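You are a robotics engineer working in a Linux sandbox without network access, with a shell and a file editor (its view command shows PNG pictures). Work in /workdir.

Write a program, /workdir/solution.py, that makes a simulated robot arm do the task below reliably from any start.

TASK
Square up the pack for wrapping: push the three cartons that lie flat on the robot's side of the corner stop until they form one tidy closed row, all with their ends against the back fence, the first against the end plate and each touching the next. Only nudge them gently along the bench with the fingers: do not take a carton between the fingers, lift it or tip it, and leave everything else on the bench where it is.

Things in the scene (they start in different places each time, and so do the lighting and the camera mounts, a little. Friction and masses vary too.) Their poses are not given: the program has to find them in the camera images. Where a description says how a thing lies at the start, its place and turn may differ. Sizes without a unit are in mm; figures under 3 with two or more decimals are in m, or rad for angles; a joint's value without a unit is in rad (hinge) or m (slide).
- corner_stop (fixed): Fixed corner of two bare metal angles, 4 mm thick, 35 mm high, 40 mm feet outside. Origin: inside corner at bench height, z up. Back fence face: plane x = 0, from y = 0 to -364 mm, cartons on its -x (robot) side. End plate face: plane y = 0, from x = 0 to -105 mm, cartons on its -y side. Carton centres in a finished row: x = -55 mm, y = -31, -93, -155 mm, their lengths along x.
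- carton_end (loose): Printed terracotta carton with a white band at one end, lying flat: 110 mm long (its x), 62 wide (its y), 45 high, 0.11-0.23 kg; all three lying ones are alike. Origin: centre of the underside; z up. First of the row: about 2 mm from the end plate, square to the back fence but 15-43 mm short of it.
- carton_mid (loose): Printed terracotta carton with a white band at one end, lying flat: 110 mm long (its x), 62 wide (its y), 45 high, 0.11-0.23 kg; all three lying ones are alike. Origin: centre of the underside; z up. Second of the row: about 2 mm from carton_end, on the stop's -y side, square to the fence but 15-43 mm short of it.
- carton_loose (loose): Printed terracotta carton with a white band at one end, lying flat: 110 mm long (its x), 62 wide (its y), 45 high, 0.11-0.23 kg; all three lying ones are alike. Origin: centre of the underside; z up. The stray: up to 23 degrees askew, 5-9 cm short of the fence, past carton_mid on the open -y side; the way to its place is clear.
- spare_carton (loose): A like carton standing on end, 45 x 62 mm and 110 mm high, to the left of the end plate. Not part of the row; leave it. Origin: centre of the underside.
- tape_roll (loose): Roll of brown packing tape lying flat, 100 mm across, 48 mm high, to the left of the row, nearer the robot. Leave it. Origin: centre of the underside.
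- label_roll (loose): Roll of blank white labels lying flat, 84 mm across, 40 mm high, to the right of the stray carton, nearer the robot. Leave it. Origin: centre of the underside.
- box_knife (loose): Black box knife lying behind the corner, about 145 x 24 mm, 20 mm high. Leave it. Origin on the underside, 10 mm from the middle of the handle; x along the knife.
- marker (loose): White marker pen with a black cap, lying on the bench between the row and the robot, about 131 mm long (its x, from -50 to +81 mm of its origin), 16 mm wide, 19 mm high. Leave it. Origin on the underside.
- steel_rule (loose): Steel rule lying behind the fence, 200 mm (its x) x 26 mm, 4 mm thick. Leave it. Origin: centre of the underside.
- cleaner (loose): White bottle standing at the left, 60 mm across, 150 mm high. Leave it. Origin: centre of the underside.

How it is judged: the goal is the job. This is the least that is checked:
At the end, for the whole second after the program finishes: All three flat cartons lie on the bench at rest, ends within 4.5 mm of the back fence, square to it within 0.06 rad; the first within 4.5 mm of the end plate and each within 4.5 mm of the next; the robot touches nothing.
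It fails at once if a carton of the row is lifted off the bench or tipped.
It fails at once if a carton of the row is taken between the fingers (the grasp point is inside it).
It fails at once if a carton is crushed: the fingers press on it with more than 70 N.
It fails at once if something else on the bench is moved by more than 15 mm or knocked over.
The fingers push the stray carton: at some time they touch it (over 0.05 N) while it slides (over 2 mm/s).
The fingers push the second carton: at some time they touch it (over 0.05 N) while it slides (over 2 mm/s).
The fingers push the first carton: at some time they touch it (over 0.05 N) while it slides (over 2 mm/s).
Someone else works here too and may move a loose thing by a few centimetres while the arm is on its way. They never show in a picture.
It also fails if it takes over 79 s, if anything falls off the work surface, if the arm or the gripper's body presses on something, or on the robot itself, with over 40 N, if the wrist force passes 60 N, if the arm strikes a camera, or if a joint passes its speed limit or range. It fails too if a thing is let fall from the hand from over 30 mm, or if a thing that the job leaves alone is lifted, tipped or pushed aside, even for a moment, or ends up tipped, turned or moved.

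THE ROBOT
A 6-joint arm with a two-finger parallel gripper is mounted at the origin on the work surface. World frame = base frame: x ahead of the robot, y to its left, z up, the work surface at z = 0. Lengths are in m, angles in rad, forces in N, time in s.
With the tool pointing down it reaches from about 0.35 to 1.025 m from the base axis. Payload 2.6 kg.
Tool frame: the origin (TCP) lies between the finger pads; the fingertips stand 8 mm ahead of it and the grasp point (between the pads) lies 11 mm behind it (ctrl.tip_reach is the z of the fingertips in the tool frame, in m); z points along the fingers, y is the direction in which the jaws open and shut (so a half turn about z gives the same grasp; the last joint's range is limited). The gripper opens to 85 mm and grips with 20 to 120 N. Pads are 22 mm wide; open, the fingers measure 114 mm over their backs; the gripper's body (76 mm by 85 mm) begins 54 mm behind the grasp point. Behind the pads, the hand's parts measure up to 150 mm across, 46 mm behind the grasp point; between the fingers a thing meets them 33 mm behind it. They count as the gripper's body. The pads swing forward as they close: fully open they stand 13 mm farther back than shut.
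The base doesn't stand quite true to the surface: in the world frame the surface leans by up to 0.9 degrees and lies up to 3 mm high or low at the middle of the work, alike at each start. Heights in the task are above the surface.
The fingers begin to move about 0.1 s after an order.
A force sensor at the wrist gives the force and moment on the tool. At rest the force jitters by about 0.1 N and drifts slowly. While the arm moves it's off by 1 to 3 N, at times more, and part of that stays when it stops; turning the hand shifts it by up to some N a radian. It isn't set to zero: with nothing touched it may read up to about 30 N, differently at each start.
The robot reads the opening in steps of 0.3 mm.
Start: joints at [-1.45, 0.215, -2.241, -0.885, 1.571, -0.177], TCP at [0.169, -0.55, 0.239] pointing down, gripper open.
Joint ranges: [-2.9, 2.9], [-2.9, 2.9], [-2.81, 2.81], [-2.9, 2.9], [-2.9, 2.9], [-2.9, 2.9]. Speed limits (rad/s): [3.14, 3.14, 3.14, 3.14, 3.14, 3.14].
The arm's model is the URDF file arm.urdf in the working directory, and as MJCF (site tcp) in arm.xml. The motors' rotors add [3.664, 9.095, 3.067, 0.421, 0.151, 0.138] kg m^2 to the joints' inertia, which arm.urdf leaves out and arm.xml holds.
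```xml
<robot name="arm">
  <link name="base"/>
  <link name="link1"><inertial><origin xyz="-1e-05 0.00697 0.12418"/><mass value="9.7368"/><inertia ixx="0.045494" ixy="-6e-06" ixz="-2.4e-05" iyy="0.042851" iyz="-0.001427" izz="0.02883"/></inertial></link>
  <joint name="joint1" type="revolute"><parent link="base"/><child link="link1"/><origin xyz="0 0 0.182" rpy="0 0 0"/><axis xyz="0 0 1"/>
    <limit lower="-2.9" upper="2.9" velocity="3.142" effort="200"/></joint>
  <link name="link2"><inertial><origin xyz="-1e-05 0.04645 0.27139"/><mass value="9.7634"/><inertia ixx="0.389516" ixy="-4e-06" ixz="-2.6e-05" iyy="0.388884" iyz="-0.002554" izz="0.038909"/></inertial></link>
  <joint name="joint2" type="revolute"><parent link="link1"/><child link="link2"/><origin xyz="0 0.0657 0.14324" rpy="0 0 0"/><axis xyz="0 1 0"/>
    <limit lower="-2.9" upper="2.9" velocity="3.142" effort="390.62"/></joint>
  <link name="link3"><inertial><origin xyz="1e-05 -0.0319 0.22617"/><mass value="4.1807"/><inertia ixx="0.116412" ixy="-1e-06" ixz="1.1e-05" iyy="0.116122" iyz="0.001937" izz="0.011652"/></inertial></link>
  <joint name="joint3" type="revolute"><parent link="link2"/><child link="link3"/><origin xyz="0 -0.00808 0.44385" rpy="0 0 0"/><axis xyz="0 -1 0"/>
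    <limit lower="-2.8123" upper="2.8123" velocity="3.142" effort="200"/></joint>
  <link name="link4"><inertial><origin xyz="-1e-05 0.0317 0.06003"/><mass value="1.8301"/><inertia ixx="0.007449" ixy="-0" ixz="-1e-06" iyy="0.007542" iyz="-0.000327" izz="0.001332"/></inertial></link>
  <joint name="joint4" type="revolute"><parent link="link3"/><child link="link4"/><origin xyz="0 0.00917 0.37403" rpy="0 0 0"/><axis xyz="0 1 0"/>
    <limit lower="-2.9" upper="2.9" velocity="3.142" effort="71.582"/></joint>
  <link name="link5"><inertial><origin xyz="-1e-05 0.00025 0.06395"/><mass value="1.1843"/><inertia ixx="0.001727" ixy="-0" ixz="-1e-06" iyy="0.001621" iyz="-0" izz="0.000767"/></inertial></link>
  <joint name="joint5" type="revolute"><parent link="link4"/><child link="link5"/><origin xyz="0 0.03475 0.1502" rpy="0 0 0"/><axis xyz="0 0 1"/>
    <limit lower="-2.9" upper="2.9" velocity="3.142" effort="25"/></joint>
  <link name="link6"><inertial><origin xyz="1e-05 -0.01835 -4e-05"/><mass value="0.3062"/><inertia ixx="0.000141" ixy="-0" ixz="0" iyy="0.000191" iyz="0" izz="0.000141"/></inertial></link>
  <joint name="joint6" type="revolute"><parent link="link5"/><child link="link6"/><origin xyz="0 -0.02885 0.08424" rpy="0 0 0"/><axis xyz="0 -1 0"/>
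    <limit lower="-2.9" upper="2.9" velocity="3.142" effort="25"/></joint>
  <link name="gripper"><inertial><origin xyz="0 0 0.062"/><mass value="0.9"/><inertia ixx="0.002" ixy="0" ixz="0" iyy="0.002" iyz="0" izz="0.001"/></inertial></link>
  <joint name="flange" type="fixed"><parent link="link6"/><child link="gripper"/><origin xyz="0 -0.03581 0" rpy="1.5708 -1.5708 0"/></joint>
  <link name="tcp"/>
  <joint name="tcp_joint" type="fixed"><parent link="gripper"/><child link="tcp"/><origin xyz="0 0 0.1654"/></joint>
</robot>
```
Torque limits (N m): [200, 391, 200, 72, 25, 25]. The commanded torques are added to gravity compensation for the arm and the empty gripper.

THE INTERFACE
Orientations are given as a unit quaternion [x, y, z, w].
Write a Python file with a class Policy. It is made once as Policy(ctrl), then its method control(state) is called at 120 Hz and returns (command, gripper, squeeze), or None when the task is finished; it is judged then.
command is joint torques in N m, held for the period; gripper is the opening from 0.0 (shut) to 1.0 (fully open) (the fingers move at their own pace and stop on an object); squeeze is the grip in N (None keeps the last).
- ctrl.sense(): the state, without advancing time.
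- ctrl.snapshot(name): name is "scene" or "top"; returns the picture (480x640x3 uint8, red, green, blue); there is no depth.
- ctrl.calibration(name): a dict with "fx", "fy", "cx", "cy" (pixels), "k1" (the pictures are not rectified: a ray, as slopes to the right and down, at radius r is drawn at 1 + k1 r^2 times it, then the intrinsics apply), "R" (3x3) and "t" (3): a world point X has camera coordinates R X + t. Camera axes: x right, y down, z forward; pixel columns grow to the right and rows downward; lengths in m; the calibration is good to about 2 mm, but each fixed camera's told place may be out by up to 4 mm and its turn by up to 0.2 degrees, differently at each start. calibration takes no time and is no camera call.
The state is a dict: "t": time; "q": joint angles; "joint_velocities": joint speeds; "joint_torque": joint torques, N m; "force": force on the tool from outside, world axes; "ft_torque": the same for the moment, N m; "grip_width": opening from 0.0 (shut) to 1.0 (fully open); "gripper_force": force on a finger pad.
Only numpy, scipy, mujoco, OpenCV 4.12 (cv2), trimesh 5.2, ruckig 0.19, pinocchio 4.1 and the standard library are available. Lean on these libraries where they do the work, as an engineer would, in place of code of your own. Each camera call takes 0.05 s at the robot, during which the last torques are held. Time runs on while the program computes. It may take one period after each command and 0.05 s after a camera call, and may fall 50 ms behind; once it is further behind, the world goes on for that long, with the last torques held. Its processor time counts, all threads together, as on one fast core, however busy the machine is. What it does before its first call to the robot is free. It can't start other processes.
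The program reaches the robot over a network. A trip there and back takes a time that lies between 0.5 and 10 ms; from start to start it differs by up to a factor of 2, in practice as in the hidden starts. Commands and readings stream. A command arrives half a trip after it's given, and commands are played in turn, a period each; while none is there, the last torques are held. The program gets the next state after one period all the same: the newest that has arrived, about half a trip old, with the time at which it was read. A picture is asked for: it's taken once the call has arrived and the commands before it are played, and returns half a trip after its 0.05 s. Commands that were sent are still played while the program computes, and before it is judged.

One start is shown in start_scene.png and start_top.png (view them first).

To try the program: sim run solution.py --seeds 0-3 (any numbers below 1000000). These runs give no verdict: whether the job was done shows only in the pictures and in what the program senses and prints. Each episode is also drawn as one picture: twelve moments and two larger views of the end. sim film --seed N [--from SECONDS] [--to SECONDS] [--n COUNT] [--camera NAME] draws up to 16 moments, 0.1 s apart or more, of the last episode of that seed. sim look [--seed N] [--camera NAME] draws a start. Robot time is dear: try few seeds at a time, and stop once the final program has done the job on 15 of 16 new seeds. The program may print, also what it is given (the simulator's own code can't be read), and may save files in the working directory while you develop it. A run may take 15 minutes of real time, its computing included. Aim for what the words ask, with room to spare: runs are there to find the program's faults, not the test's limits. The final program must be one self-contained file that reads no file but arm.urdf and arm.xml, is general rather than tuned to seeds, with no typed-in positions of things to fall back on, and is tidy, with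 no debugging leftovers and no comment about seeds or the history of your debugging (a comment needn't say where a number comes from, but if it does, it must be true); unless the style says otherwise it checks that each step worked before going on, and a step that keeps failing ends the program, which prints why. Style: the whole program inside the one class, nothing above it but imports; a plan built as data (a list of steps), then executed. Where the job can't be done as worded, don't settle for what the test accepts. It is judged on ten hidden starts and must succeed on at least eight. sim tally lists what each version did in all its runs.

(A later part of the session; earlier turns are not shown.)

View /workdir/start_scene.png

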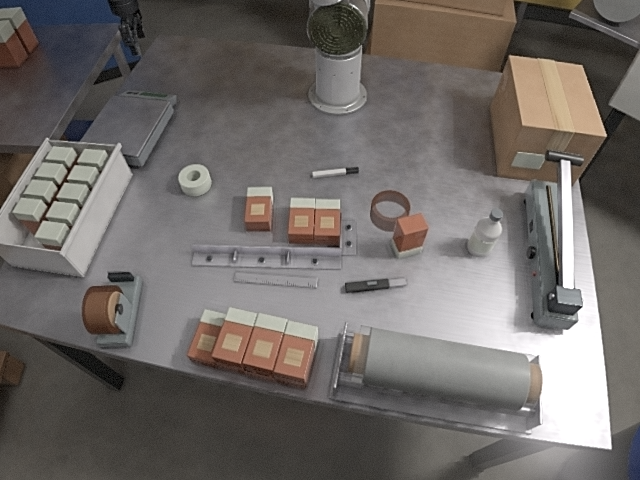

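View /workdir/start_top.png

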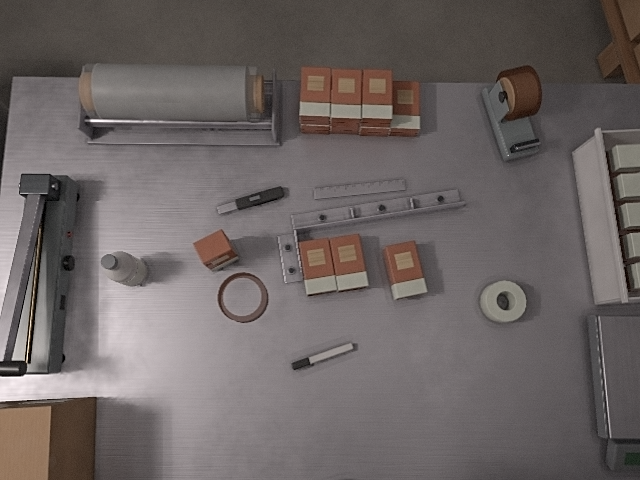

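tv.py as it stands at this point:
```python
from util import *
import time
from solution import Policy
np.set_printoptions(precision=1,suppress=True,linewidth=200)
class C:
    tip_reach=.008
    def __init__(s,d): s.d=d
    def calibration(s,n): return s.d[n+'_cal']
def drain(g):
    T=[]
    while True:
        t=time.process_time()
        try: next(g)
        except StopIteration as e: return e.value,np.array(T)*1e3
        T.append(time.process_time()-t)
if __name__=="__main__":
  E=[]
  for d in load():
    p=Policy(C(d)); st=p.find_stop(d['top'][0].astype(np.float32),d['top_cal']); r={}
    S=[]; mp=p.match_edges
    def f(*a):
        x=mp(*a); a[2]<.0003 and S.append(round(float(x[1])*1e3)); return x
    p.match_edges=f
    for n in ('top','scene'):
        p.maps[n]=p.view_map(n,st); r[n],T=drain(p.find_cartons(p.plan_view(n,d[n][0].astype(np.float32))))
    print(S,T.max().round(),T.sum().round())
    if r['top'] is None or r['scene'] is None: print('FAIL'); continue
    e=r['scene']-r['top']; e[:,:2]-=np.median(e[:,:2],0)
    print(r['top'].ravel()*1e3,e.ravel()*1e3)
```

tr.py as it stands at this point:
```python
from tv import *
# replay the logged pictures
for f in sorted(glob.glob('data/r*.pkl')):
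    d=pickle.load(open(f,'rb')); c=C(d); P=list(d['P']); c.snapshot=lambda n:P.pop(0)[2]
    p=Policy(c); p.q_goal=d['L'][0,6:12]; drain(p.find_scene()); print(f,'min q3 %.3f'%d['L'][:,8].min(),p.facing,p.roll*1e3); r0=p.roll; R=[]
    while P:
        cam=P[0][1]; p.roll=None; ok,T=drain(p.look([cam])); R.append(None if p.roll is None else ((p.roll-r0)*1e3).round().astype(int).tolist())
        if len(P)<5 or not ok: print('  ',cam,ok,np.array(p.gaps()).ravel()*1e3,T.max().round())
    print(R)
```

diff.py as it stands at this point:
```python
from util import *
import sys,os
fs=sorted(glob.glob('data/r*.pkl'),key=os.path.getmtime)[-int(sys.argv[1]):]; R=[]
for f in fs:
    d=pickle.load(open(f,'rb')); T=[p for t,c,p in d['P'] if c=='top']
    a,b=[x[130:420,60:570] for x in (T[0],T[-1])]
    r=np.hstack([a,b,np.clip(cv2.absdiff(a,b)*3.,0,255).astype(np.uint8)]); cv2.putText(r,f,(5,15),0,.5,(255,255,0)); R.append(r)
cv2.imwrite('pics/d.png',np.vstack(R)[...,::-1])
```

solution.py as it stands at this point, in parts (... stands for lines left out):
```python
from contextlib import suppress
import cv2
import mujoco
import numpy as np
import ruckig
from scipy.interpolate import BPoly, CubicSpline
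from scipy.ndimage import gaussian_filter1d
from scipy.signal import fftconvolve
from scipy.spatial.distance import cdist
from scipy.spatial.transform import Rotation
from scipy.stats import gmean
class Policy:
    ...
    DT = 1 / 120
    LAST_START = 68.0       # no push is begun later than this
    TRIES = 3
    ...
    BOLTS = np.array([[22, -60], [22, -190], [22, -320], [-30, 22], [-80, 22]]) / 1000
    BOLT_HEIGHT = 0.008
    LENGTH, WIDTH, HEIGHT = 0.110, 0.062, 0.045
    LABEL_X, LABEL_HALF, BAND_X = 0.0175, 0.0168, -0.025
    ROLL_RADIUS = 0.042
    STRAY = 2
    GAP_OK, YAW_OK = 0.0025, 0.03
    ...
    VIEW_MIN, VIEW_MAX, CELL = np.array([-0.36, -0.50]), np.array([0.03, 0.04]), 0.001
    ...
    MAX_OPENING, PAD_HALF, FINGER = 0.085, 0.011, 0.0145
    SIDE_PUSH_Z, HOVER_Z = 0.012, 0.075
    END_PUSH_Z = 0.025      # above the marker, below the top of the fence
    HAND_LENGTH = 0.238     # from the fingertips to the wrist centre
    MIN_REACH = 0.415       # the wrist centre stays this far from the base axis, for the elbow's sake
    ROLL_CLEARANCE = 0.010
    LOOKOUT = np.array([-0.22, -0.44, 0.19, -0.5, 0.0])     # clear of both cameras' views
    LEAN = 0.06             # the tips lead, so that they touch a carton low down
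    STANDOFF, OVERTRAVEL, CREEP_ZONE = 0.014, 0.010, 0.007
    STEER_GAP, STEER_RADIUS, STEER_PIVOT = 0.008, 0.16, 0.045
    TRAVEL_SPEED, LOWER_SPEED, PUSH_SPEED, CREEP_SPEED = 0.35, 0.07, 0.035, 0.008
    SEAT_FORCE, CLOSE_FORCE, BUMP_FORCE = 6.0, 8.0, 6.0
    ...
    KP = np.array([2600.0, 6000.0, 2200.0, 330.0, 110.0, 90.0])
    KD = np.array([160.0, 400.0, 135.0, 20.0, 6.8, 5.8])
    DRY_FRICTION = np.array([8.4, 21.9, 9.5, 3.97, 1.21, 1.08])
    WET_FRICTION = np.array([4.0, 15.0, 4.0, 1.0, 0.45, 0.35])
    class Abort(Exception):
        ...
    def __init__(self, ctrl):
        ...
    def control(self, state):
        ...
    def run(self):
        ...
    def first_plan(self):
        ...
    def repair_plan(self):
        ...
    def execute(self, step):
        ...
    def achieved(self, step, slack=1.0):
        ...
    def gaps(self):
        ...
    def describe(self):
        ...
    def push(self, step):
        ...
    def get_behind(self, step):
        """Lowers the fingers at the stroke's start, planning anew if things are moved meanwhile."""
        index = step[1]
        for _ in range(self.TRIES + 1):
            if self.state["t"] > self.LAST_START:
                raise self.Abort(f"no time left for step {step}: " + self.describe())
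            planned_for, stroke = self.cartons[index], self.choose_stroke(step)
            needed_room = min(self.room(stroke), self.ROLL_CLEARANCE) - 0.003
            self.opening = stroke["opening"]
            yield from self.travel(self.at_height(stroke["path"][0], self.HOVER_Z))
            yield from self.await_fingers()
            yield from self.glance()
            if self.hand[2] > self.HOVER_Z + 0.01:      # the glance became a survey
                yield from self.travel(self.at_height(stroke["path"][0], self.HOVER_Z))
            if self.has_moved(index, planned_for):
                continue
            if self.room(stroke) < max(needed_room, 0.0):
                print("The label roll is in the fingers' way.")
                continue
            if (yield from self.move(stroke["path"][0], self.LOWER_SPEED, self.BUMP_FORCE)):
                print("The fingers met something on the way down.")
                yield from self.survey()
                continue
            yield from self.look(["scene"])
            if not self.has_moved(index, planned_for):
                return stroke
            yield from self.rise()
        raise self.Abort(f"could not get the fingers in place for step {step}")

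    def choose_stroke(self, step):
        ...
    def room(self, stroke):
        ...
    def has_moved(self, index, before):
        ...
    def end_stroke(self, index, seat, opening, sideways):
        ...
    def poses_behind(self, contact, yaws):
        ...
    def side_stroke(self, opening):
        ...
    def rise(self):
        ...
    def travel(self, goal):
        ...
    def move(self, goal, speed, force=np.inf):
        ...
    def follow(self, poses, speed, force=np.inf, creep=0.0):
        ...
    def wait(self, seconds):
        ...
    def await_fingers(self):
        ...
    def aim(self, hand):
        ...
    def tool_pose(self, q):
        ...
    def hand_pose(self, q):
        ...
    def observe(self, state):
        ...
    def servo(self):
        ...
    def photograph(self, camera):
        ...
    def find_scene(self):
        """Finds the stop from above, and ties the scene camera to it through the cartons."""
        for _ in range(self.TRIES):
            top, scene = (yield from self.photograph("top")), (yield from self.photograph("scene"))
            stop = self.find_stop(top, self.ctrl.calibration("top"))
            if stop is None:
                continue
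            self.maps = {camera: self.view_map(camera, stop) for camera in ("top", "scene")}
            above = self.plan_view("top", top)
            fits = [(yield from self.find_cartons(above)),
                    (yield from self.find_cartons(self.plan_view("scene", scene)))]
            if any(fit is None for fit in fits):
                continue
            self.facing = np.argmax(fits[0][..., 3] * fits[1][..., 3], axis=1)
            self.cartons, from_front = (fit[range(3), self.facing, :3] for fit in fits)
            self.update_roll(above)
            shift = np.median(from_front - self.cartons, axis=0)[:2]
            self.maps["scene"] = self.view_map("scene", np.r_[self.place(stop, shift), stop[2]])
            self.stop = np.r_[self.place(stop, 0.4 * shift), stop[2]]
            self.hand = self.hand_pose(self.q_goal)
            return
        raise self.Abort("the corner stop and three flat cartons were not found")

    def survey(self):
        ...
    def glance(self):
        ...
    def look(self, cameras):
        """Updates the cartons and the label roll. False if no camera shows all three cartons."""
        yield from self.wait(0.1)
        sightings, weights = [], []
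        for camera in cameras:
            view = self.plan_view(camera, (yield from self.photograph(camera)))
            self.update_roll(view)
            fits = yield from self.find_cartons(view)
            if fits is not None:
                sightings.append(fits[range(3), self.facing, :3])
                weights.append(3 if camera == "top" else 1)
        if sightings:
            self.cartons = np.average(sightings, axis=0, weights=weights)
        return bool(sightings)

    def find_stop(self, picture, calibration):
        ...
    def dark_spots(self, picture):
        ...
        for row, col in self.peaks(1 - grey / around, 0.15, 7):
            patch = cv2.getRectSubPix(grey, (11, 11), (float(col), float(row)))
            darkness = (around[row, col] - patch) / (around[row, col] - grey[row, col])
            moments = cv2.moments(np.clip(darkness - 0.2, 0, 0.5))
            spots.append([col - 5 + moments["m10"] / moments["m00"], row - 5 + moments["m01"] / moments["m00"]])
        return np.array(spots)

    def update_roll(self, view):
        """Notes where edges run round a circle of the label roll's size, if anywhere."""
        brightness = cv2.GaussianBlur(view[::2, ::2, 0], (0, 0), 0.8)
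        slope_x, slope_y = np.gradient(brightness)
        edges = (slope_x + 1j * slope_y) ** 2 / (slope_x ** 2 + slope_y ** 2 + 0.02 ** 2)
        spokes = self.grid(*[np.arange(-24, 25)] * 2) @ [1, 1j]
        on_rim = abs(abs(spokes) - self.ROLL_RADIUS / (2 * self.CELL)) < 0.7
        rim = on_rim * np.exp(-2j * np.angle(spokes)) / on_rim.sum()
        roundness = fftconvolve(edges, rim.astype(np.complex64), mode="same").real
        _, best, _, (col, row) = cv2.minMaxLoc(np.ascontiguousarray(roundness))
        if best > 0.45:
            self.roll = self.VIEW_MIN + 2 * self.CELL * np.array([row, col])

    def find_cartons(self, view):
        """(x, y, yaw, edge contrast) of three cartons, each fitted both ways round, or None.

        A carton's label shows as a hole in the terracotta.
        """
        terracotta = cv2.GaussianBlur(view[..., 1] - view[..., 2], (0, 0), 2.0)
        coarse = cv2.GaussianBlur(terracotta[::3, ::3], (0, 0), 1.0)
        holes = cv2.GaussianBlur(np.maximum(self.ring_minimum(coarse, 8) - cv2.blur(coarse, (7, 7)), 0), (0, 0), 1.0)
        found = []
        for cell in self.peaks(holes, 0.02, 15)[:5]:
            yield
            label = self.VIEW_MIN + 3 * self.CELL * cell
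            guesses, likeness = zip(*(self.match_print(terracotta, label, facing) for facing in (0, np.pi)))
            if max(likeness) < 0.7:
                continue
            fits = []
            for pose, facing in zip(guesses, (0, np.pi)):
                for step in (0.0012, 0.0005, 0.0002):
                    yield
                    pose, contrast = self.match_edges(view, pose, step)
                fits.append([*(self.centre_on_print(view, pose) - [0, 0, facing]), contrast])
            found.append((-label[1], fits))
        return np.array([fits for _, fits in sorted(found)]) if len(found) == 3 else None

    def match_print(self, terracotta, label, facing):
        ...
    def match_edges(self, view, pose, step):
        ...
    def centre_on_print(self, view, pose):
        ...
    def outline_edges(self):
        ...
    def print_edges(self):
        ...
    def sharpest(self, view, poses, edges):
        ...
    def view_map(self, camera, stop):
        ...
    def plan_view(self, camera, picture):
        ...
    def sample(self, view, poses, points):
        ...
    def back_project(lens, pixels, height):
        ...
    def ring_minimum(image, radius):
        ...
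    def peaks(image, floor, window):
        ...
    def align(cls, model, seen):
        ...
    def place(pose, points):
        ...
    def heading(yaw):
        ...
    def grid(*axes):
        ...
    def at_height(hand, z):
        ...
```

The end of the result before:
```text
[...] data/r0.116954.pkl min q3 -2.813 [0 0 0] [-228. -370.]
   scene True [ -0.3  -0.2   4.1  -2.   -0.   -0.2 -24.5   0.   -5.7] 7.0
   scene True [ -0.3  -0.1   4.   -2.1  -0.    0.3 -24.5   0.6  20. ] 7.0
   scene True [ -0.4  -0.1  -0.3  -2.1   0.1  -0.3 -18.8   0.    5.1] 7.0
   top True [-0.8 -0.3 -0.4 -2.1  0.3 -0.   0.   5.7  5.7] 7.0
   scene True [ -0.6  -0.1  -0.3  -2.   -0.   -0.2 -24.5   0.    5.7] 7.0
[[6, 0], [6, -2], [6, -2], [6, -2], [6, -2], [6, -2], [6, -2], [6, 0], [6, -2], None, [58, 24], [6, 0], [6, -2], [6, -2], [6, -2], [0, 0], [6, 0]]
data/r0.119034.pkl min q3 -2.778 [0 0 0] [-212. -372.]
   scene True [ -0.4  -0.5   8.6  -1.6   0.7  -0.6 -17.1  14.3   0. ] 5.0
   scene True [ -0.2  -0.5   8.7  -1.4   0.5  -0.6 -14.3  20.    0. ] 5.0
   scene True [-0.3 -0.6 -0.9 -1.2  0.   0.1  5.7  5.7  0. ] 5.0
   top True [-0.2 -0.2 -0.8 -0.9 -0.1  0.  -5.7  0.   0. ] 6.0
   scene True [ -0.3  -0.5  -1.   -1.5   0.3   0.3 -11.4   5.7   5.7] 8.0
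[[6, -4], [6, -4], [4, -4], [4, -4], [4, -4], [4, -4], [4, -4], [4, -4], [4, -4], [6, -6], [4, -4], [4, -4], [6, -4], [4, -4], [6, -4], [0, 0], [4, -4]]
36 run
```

```bash
cd /workdir; cat > sc.py <<'E'
from tv import *
S=[]; mm=cv2.minMaxLoc
def f(a): r=mm(a); S.append((r[1],r[3])); return r
cv2.minMaxLoc=f
good=[];bad=[]
for fn in sorted(glob.glob('data/r*.pkl')):
    d=pickle.load(open(fn,'rb')); p=Policy(C(d)); p.maps={n:p.view_map(n,d['stop']) for n in('top','scene')}; S.clear()
    for t,c,im in d['P']:
        v=p.plan_view(c,im.astype(np.float32)); p.update_roll(v)
        K=[]; p.match_print=lambda *a:(K.append((a[1]*1e3,Policy.match_print(p,*a)[1])),Policy.match_print(p,*a))[1]
        if drain(p.find_cartons(v))[0] is None: print(fn,t,c,K)
    for s,l in S: (good if np.hypot(*np.subtract(l,S[0][1]))<10 else bad).append(s)
print('good',np.sort(good)[:12]*100,'bad',np.sort(bad)*100)
for d in load():
    c=C(d); c.snapshot=lambda n:d[n][0]; p=Policy(c); p.q_goal=d['st']['q']; S.clear()
    K=[]; p.match_print=lambda *a:(K.append(Policy.match_print(p,*a)[1]),Policy.match_print(p,*a))[1]
    H=[]; p.peaks=lambda im,fl,w:(w==15 and H.append([round(float(im[tuple(k)])*100) for k in Policy.peaks(im,.005,w)[:4]]),Policy.peaks(im,fl,w))[1]
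    try: drain(p.find_scene())
    except p.Abort as e: print('FAIL',d['top_cal']['t'][0],K[:12],H[:2]); continue
    st=p.choose_stroke(('steer',2))
    print('%.6f'%d['top_cal']['t'][0],(p.stop*1e3).round(),p.facing,(p.cartons[2]*1e3).round(),p.roll*1e3,'%.2f'%S[0][0],'lik %.2f'%np.sort(np.reshape(K,(-1,2)).max(1))[-6],H[1],'lean %.2f open %.3f room %.3f'%(st['path'][0,4],st['opening'],p.room(st)))
E
OMP_NUM_THREADS=1 python sc.py
```

```text
data/r0.023957.pkl 39.7583 scene [(array([-36., -32.]), np.float32(0.8975005)), (array([-36., -32.]), np.float32(0.8970695)), (array([ -36., -155.]), np.float32(0.8960248)), (array([ -36., -155.]), np.float32(0.90040845)), (array([-36., -92.]), np.float32(0.88906944)), (array([-36., -92.]), np.float32(0.8841562)), (array([-162., -125.]), np.float32(0.4746352)), (array([-162., -125.]), np.float32(0.79567313))]
good [56.5 56.8 61.9 67.3 67.4 68.2 74.3 75.6 75.9 76.7 76.8 77.2] bad [44.7 47.5 50.2 53.3 54.5 59.  74.4]
FAIL 0.01813776541079706 [np.float32(0.90594035), np.float32(0.8607223), np.float32(0.91585153), np.float32(0.87291473), np.float32(0.9072588), np.float32(0.82809556), np.float32(0.8363699), np.float32(0.8256487), np.float32(0.88630897), np.float32(0.8306216), np.float32(0.8929437), np.float32(0.7425979)] [[14, 13, 12, 3], [12, 12, 11, 2]]
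0.019561 [609. 146.   9.] [0 0 0] [-133. -244.   49.] [-236. -382.] 0.96 lik 0.90 [11, 11, 11, 1] lean -0.02 open 0.030 room 0.067
0.023957 [660. 149. -40.] [0 0 0] [-129. -217. -110.] [-220. -386.] 0.95 lik 0.87 [8, 8, 7] lean 0.06 open 0.030 room 0.097
0.029168 [672. 163. -45.] [0 0 0] [-114. -275. -133.] [-236. -380.] 0.93 lik 0.90 [12, 12, 12, 1] lean 0.06 open 0.030 room 0.050
0.036712 [629. 161. 173.] [0 0 0] [-138. -265.  -61.] [-238. -392.] 0.92 lik 0.87 [8, 7, 6] lean 0.06 open 0.030 room 0.061
0.037111 [624.  98.  62.] [0 0 0] [-119. -205. -169.] [-216. -392.] 0.96 lik 0.87 [12, 12, 11] lean 0.06 open 0.030 room 0.113
0.038568 [634.  59. -24.] [0 0 0] [-123. -220.  363.] [-216. -390.] 0.91 lik 0.87 [11, 11, 10] lean 0.06 open 0.030 room 0.070
0.043219 [663.  87. 136.] [0 0 0] [-126. -253.  238.] [-212. -384.] 0.87 lik 0.89 [11, 10, 10, 1] lean 0.06 open 0.030 room 0.039
0.044102 [588.  63. -52.] [0 0 0] [-121. -258.  235.] [-226. -382.] 0.87 lik 0.85 [6, 6, 6, 1] lean 0.06 open 0.030 room 0.036
0.047292 [617.  77. 205.] [0 0 0] [-121. -221.    0.] [-214. -396.] 0.94 lik 0.89 [11, 11, 11, 1] lean 0.06 open 0.030 room 0.103
0.048305 [655.  45.  54.] [0 0 0] [-145. -201.  229.] [-210. -384.] 0.92 lik 0.90 [12, 11, 9, 1] lean 0.06 open 0.030 room 0.092
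0.048434 [649. 166. 184.] [0 0 0] [-119. -237.  -21.] [-212. -388.] 0.94 lik 0.89 [12, 11, 10, 1] lean 0.06 open 0.030 room 0.080
0.048569 [626. 107.  94.] [0 0 0] [-132. -275.  244.] [-210. -384.] 0.96 lik 0.87 [11, 9, 5, 1] lean 0.06 open 0.030 room 0.016
0.052760 [661. 113. -28.] [0 0 0] [-141. -244.  -90.] [-202. -398.] 0.92 lik 0.88 [13, 13, 12, 1] lean 0.06 open 0.030 room 0.078
0.056852 [615.  55. 190.] [0 0 0] [-134. -258. -393.] [-198. -398.] 0.91 lik 0.89 [11, 11, 10, 1] lean 0.06 open 0.030 room 0.051
0.058385 [637. 108. 121.] [0 0 0] [-113. -250.  221.] [-222. -394.] 0.88 lik 0.89 [12, 12, 11] lean 0.06 open 0.030 room 0.057
0.060609 [656. 199. -42.] [0 0 0] [-124. -204.  299.] [-208. -376.] 0.69 lik 0.90 [14, 14, 14] lean 0.06 open 0.030 room 0.075
0.062136 [629.  97. 148.] [0 0 0] [-110. -238. -195.] [-200. -392.] 0.91 lik 0.89 [11, 9, 9, 1] lean 0.06 open 0.030 room 0.079
0.062509 [618.  96. 223.] [0 0 0] [-110. -252. -370.] [-206. -392.] 0.94 lik 0.88 [11, 11, 9, 1] lean 0.06 open 0.030 room 0.066
0.064400 [632.  58.  41.] [0 0 0] [-112. -207. -111.] [-208. -382.] 0.93 lik 0.87 [11, 10, 10, 1] lean 0.06 open 0.030 room 0.103
0.064664 [606. 103.   8.] [0 0 0] [-139. -253.  229.] [-200. -388.] 0.95 lik 0.86 [10, 9, 9, 2] lean 0.06 open 0.030 room 0.046
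0.065520 [601. 101. -39.] [0 0 0] [-111. -209. -384.] [-202. -394.] 0.95 lik 0.88 [14, 10, 9] lean 0.00 open 0.030 room 0.101
0.066198 [660. 140. 189.] [0 0 0] [-131. -246.  384.] [-202. -388.] 0.92 lik 0.91 [12, 12, 11, 2] lean 0.06 open 0.030 room 0.038
0.070021 [623.  91. -59.] [0 0 0] [-114. -276. -259.] [-214. -388.] 0.87 lik 0.87 [8, 8, 8, 1] lean 0.06 open 0.030 room 0.047
0.070539 [626.  86. -46.] [0 0 0] [-121. -275. -140.] [-222. -384.] 0.89 lik 0.88 [10, 10, 10, 1] lean 0.06 open 0.030 room 0.044
0.071234 [631.  89. 116.] [0 0 0] [-128. -232.  375.] [-202. -382.] 0.90 lik 0.88 [10, 9, 9, 1] lean 0.06 open 0.030 room 0.047
0.071821 [649. 167. -37.] [0 0 0] [-130. -231.   90.] [-208. -384.] 0.76 lik 0.87 [11, 10, 10, 1] lean 0.06 open 0.030 room 0.074
0.072222 [647.  87. 127.] [0 0 0] [-117. -275.  215.] [-216. -384.] 0.88 lik 0.88 [13, 11, 10] lean 0.06 open 0.030 room 0.021
0.072345 [621.  43. 130.] [0 0 0] [-117. -227.   26.] [-234. -382.] 0.91 lik 0.88 [11, 11, 10, 1] lean 0.06 open 0.030 room 0.086
FAIL 0.07382245974490745 [np.float32(0.9280488), np.float32(0.8417753), np.float32(0.8878466), np.float32(0.87375647), np.float32(0.91803336), np.float32(0.85115373), np.float32(0.8134759), np.float32(0.8163013), np.float32(0.89894927), np.float32(0.7810672), np.float32(0.91488373), np.float32(0.7942804)] [[11, 10, 10, 3], [11, 11, 10]]
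0.075383 [623.  59.  49.] [0 0 0] [-141. -200. -364.] [-202. -376.] 0.92 lik 0.87 [12, 11, 11, 2] lean 0.06 open 0.030 room 0.085
0.076604 [597.  21.  54.] [0 0 0] [-130. -217.   40.] [-218. -380.] 0.93 lik 0.86 [10, 10, 9] lean 0.06 open 0.030 room 0.091
0.078253 [644. 182.  37.] [0 0 0] [-123. -205.   43.] [-208. -372.] 0.95 lik 0.90 [12, 12, 11] lean 0.06 open 0.030 room 0.095
0.078968 [631.  67.  93.] [0 0 0] [-111. -276.   90.] [-236. -378.] 0.91 lik 0.90 [13, 13, 12, 1] lean 0.06 open 0.030 room 0.032
0.086651 [643. 206. 137.] [0 0 0] [-117. -266.  398.] [-228. -380.] 0.81 lik 0.89 [11, 10, 10, 1] lean 0.06 open 0.030 room 0.022
0.088869 [645. 127. 171.] [0 0 0] [-144. -212.  235.] [-206. -372.] 0.89 lik 0.88 [10, 10, 10, 1] lean 0.06 open 0.030 room 0.070
FAIL 0.09033910752587482 [np.float32(0.9350575), np.float32(0.8792958), np.float32(0.8997678), np.float32(0.8759977), np.float32(0.88832736), np.float32(0.8979258), np.float32(0.8566797), np.float32(0.85877913), np.float32(0.91958535), np.float32(0.82212293), np.float32(0.91748387), np.float32(0.8426356)] [[13, 13, 13, 3], [12, 12, 11]]
0.091835 [622. 205. 217.] [0 0 0] [-131. -217.  -26.] [-198. -380.] 0.93 lik 0.86 [12, 11, 9] lean 0.06 open 0.030 room 0.092
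0.094402 [605.  66.  22.] [0 0 0] [-109. -210. -244.] [-208. -370.] 0.90 lik 0.88 [12, 12, 11, 2] lean 0.06 open 0.030 room 0.088
0.095766 [629. 153.  36.] [0 0 0] [-137. -261.  -21.] [-210. -378.] 0.75 lik 0.89 [12, 12, 11] lean 0.06 open 0.030 room 0.046
0.096450 [622. 122. 230.] [0 0 0] [-110. -204. -378.] [-230. -388.] 0.90 lik 0.90 [12, 11, 11, 1] lean 0.06 open 0.030 room 0.115
0.099939 [642.  92. 152.] [0 0 0] [-135. -269. -236.] [-208. -396.] 0.90 lik 0.89 [13, 12, 12] lean 0.06 open 0.030 room 0.047
0.104258 [659. 215. -10.] [0 0 0] [-140. -260.  -55.] [-236. -374.] 0.59 lik 0.86 [10, 10, 8, 1] lean 0.06 open 0.030 room 0.043
0.114279 [662.  46.  80.] [0 0 0] [-119. -264. -315.] [-212. -372.] 0.92 lik 0.88 [8, 7, 6] lean 0.06 open 0.030 room 0.041
0.116954 [599. 125. -31.] [0 0 0] [-130. -225.  110.] [-228. -370.] 0.92 lik 0.90 [12, 12, 11, 1] lean -0.09 open 0.030 room 0.064
0.119034 [656. 204.  21.] [0 0 0] [-129. -201.  294.] [-212. -372.] 0.95 lik 0.90 [11, 11, 11, 1] lean 0.06 open 0.030 room 0.075
0.121349 [628.  77. 150.] [0 0 0] [-120. -215. -215.] [-208. -394.] 0.96 lik 0.88 [12, 12, 11] lean 0.06 open 0.030 room 0.102
0.154080 [614. 151. -34.] [0 0 0] [-108. -263.  160.] [-228. -384.] 0.96 lik 0.87 [12, 12, 11] lean 0.06 open 0.030 room 0.043
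```

```bash
cd /workdir; python - <<'E'
s=open('solution.py').read()
def rep(a,b):
    global s
    assert s.count(a)==1,(s.count(a),a); s=s.replace(a,b)
rep("self.peaks(holes, 0.02, 15)[:5]","self.peaks(holes, 0.03, 15)[:3]")
rep('''            if max(likeness) < 0.7:
                continue''','''            if max(likeness) < 0.75:
                return None''')
rep("self.update_roll(above)","self.update_roll(above, anywhere=True)")
rep("self.update_roll(view)",'self.update_roll(view, anywhere=camera == "top")')
rep('''    def update_roll(self, view):
        """Notes where edges run round a circle of the label roll's size, if anywhere."""
''','''    def update_roll(self, view, anywhere):
        """Notes where edges run round a circle of the label roll's size.

        The hand has round parts too, so with it in view only a clear circle near the last one counts.
        """
''')
rep('''        if best > 0.45:
            self.roll = self.VIEW_MIN + 2 * self.CELL * np.array([row, col])
''','''        centre = self.VIEW_MIN + 2 * self.CELL * np.array([row, col])
        nearby = self.roll is not None and np.linalg.norm(centre - self.roll) < 0.06
        if (anywhere and best > 0.45) or (nearby and best > 0.65):
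            self.roll = centre
''')
rep('''fingers' way.")
''','''fingers' way.")
                yield from self.survey()
''')
open('solution.py','w').write(s)
E
cat > kin.py <<'E'
from tv import *
import itertools
def dry(p):
    Q=[p.q_goal]
    def go(g):
        for _ in g: Q.append(p.q_goal)
    p.force=np.zeros(3); room=9
    for st in p.first_plan():
        k=p.choose_stroke(st); room=min(room,p.room(k))
        go(p.travel(p.at_height(k['path'][0],p.HOVER_Z))); go(p.move(k['path'][0],p.LOWER_SPEED)); go(p.follow(k['path'],p.PUSH_SPEED,9,k['creep'])); go(p.rise())
        if st[0]=='steer': p.cartons[2]=[-.063,k['path'][-1,1],0]; info=(k['path'][0,4],k['opening'],k['path'][-1,1])
        if st[0]=='close': p.cartons[2,1]=-.155
    go(p.travel(p.LOOKOUT)); Q=np.array(Q)
    return np.r_[abs(Q).max(0),abs(np.diff(Q,axis=0)).max()*120,len(Q)/120,room,info]
np.set_printoptions(precision=3); R=[]
for d in load():
    c=C(d); c.snapshot=lambda n:d[n][0]; p=Policy(c); p.q_goal=d['st']['q']; drain(p.find_scene()); assert not p.facing.any(); R.append(dry(p))
print(len(R),np.max(R,0),np.min(R,0),sep='\n')
for stop,c2 in itertools.product([(.58,.2,-.06),(.58,.12,.23),(.58,.02,-.06),(.68,.22,.23)],[(-.17,-.2,.4),(-.17,-.2,-.4),(-.15,-.28,.4),(-.075,-.3,-.4)]):
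    p=Policy(c); p.q_goal=d['st']['q']; p.stop=np.array(stop); p.hand=p.hand_pose(p.q_goal); p.roll=np.array([-.22,-.372])
    p.cartons=np.array([[-.098,-.033,0],[-.098,-.097,0],c2])
    try: print(stop,c2,dry(p))
    except p.Abort as e: print(stop,c2,e,p.q_goal)
E
OMP_NUM_THREADS=1 python kin.py; OMP_NUM_THREADS=1 python tr.py | grep -c False; ls -tr data/g*.pkl | cat -n | awk '{printf "%d:%s ",$1-1,substr($2,7,8)}'
```

```text
48
[ 1.451  1.017  2.766  2.221  1.63   1.439  1.753 37.542  0.115  0.06   0.03  -0.181]
[ 1.45   0.863  2.524  1.846  1.62   0.957  1.628 33.225  0.016 -0.088  0.03  -0.293]
(0.58, 0.2, -0.06) (-0.17, -0.2, 0.4) [ 1.45   1.015  2.765  2.218  1.63   1.434  1.613 38.325  0.068 -0.457  0.03  -0.17 ]
(0.58, 0.2, -0.06) (-0.17, -0.2, -0.4) [ 1.45   1.015  2.765  2.218  1.668  1.434  1.613 40.308  0.075 -0.463  0.03  -0.23 ]
(0.58, 0.2, -0.06) (-0.15, -0.28, 0.4) [ 1.45   1.015  2.765  2.218  1.63   1.434  1.613 39.55   0.005 -0.367  0.008 -0.242]
(0.58, 0.2, -0.06) (-0.075, -0.3, -0.4) [ 1.45   1.018  2.765  2.223  1.63   1.434  1.613 38.358  0.042  0.022  0.03  -0.309]
(0.58, 0.12, 0.23) (-0.17, -0.2, 0.4) [ 1.45   1.011  2.765  2.211  1.628  1.289  1.746 36.158  0.07   0.06   0.03  -0.17 ]
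(0.58, 0.12, 0.23) (-0.17, -0.2, -0.4) [ 1.45   1.011  2.765  2.211  1.621  1.003  1.746 38.508  0.076 -0.091  0.03  -0.23 ]
(0.58, 0.12, 0.23) (-0.15, -0.28, 0.4) [ 1.45   1.011  2.765  2.211  1.629  1.358  1.746 37.925  0.006  0.06   0.008 -0.242]
(0.58, 0.12, 0.23) (-0.075, -0.3, -0.4) [ 1.45   1.011  2.765  2.211  1.621  1.003  1.746 37.992  0.042  0.06   0.03  -0.309]
(0.58, 0.02, -0.06) (-0.17, -0.2, 0.4) [ 1.45   1.014  2.765  2.216  1.624  1.102  1.72  37.667  0.069 -0.251  0.03  -0.17 ]
(0.58, 0.02, -0.06) (-0.17, -0.2, -0.4) [ 1.45   1.014  2.765  2.216  1.624  1.102  1.72  39.808  0.076 -0.283  0.03  -0.23 ]
(0.58, 0.02, -0.06) (-0.15, -0.28, 0.4) [ 1.45   1.014  2.765  2.216  1.628  1.288  1.72  38.483  0.006  0.06   0.008 -0.242]
(0.58, 0.02, -0.06) (-0.075, -0.3, -0.4) [ 1.45   1.014  2.765  2.216  1.624  1.102  1.72  38.517  0.042  0.06   0.03  -0.309]
(0.68, 0.22, 0.23) (-0.17, -0.2, 0.4) [ 1.45   0.855  2.558  1.849  1.627  1.201  1.693 36.342  0.07   0.06   0.03  -0.17 ]
(0.68, 0.22, 0.23) (-0.17, -0.2, -0.4) [ 1.45   0.904  2.614  1.976  1.627  1.201  1.693 38.233  0.076  0.06   0.03  -0.23 ]
(0.68, 0.22, 0.23) (-0.15, -0.28, 0.4) [ 1.45   0.868  2.469  1.784  1.627  1.201  1.693 38.092  0.006  0.06   0.008 -0.242]
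(0.68, 0.22, 0.23) (-0.075, -0.3, -0.4) [ 1.45   0.888  2.469  1.784  1.627  1.201  1.693 38.233  0.042  0.06   0.03  -0.309]
0
0:0.091835 1:0.116954 2:0.071234 3:0.070021 4:0.119034 5:0.023957 6:0.019561 7:0.048305 8:0.038568 9:0.036712 10:0.088869 11:0.044102 12:0.060609 13:0.047292 14:0.104258 15:0.073822 16:0.071821 17:0.075383 18:0.018138 19:0.065520 20:0.052760 21:0.048569 22:0.154080 23:0.043219 24:0.076604 25:0.062136 26:0.078968 27:0.064400 28:0.029168 29:0.094402 30:0.114279 31:0.058385 32:0.078253 33:0.064664 34:0.086651 35:0.062509 36:0.037111 37:0.099939 38:0.072345 39:0.095766 40:0.070539 41:0.066198 42:0.121349 43:0.056852 44:0.096450 45:0.048434 46:0.072222 47:0.090339
```

```bash
cd /workdir; python - <<'E'
s=open('wrap.txt').read()
s=s.replace("print('tag',tag)","L=np.array(s.L); print('tag',tag,'max|q|',abs(L[:,6:12]).max(0).round(3))")
open('wrap.txt','w').write(s)
E
cat solution.py wrap.txt > dbg1.py; cat >> dbg1.py <<'E'
    def find_scene(s):
        yield from super().find_scene(); s.cartons[2]+=[0.02,-0.025,0.1]
E
cat solution.py wrap.txt > dbg2.py; cat >> dbg2.py <<'E'
    def poses_behind(s,c,y):
        s.MIN_REACH=np.linalg.norm(s.place(s.stop,c[0]))+0.065 if s.state['t']<2 else .415
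        r=super().poses_behind(c,y); print('lean',r[[0,-1],4]); return r
E
sim run dbg1.py --seeds 1-2; sim run dbg2.py --seeds 34; python diff.py 3; sim film --seed 34 --from 3.5 --to 10 --n 6
```

View /workdir/pics/d.png

```text
seed 1: ran (40.03 s, 0.07 s of it while the program computed)
  peaks (forces smoothed over 0.04 s; joint_speed as a share of its limit): {'wrist_N': 8.87, 'joint_speed': 0.52}
  printed:
    start fence gaps [33.  26.  55.5] mm, side gaps [ 1.5  2.  83.3] mm, yaws [0.009 0.009 0.074] rad
    Carton 2 has moved by [-0.02   0.026 -0.1  ].
    10.3 ('steer', 2) (False, [-128.9, -215.9]) fence gaps [33.1 26.   7.6] mm, side gaps [ 1.8  2.  55.6] mm, yaws [ 0.     0.009 -0.02 ] rad
    16.8 ('seat', 0) (True, [-120.3, -32.9]) fence gaps [-0.7 26.   7.3] mm, side gaps [ 2.3  1.6 55.9] mm, yaws [-0.009  0.02   0.   ] rad
    22.7 ('seat', 1) (True, [-119.8, -97.0]) fence gaps [-0.7 -1.2  7.2] mm, side gaps [ 2.3  1.5 56.3] mm, yaws [-0.009 -0.006  0.   ] rad
    30.3 ('close', 2) (True, [-62.6, -201.4]) fence gaps [-0.8 -1.1  7.6] mm, side gaps [-0.  -0.3  0. ] mm, yaws [ 0.    -0.009  0.009] rad
    36.5 ('seat', 2) (True, [-119.4, -154.8]) fence gaps [-0.8 -1.2 -1.9] mm, side gaps [ 0.3 -0.4 -0.1] mm, yaws [0. 0. 0.] rad
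    Row squared up: fence gaps [-0.8 -1.3 -1.8] mm, side gaps [-0.  -0.  -0.3] mm, yaws [0.    0.006 0.006] rad
    tag 0.091835 max|q| [1.451 0.92  2.655 2.023 1.628 1.158]
seed 2: ran (39.4 s, 0.07 s of it while the program computed)
  peaks (forces smoothed over 0.04 s; joint_speed as a share of its limit): {'wrist_N': 8.95, 'joint_speed': 0.51}
  printed:
    start fence gaps [25.4 34.8 54.6] mm, side gaps [-0.6  2.1 92.9] mm, yaws [0.   0.   0.21] rad
    Carton 2 has moved by [-0.02   0.026 -0.119].
    10.9 ('steer', 2) (False, [-128.8, -218.6]) fence gaps [25.6 34.7  3.9] mm, side gaps [-0.3  1.7 62.9] mm, yaws [-0.009 -0.006  0.006] rad
    16.7 ('seat', 1) (True, [-124.5, -94.3]) fence gaps [25.5 -0.4  3.7] mm, side gaps [-0.3  1.7 62.7] mm, yaws [-0.009  0.    -0.005] rad
    22.1 ('seat', 0) (True, [-124.4, -30.7]) fence gaps [-0.6 -0.4  3.7] mm, side gaps [-0.2  1.7 62.9] mm, yaws [ 0.001 -0.001 -0.005] rad
    30.4 ('close', 2) (True, [-58.7, -197.4]) fence gaps [-0.6 -0.2  4.1] mm, side gaps [-2.   0.2 -0.5] mm, yaws [-0.024  0.001 -0.006] rad
    35.9 ('seat', 2) (True, [-124.6, -152.8]) fence gaps [-0.3 -0.3 -0.3] mm, side gaps [-2.1  0.1 -0.2] mm, yaws [-0.024  0.     0.006] rad
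    Row squared up: fence gaps [-0.7 -0.4 -0.4] mm, side gaps [-2.   0.4 -0.3] mm, yaws [-0.006  0.004  0.006] rad
    tag 0.116954 max|q| [1.451 1.018 2.767 2.223 1.63  1.259]
seed 1 drawn, picture: /workdir/pics/film_57_1.png
seed 2 drawn, picture: /workdir/pics/film_57_2.png
2 run
seed 34: ran (42.73 s)
  peaks (forces smoothed over 0.04 s; joint_speed as a share of its limit): {'wrist_N': 8.88, 'joint_speed': 0.52}
  printed:
    start fence gaps [27.9 27.1 62. ] mm, side gaps [  3.    1.  107.1] mm, yaws [0.    0.    0.398] rad
    lean [-0.4510968  -0.15533671]
    lean [-0.44867221 -0.14441274]
    lean [-0.44722672 -0.13785166]
    11.2 ('steer', 2) (False, [-134.0, -238.2]) fence gaps [28.1 26.8  9.8] mm, side gaps [ 2.   1.9 80.3] mm, yaws [0.    0.    0.014] rad
    lean [0.06003606 0.06003606]
    17.7 ('seat', 0) (True, [-119.1, -33.0]) fence gaps [-1.2 26.6  9.8] mm, side gaps [ 1.1  3.5 79.3] mm, yaws [0.    0.021 0.014] rad
    lean [0.06003606 0.06003606]
    23.8 ('seat', 1) (True, [-119.2, -97.7]) fence gaps [-1.  -1.   9.8] mm, side gaps [ 1.2  2.7 80. ] mm, yaws [0.009 0.009 0.014] rad
    32.9 ('close', 2) (True, [-65.2, -194.9]) fence gaps [-1.2 -1.2  9.8] mm, side gaps [ 0.9 -0.4  0.1] mm, yaws [ 0.014 -0.006  0.02 ] rad
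    lean [0.06003606 0.06003606]
    39.2 ('seat', 2) (True, [-119.3, -155.7]) fence gaps [-1. -1. -2.] mm, side gaps [ 0.9 -0.3 -0.6] mm, yaws [0.014 0.    0.003] rad
    Row squared up: fence gaps [-1.2 -1.2 -1.4] mm, side gaps [ 1.  -0.2 -0.4] mm, yaws [0.002 0.    0.002] rad
    tag 0.086651 max|q| [1.451 0.876 2.554 1.89  1.63  1.253]
seed 34 drawn, picture: /workdir/pics/film_58_34.png
1 run
picture: /workdir/pics/part_0_34.png
```

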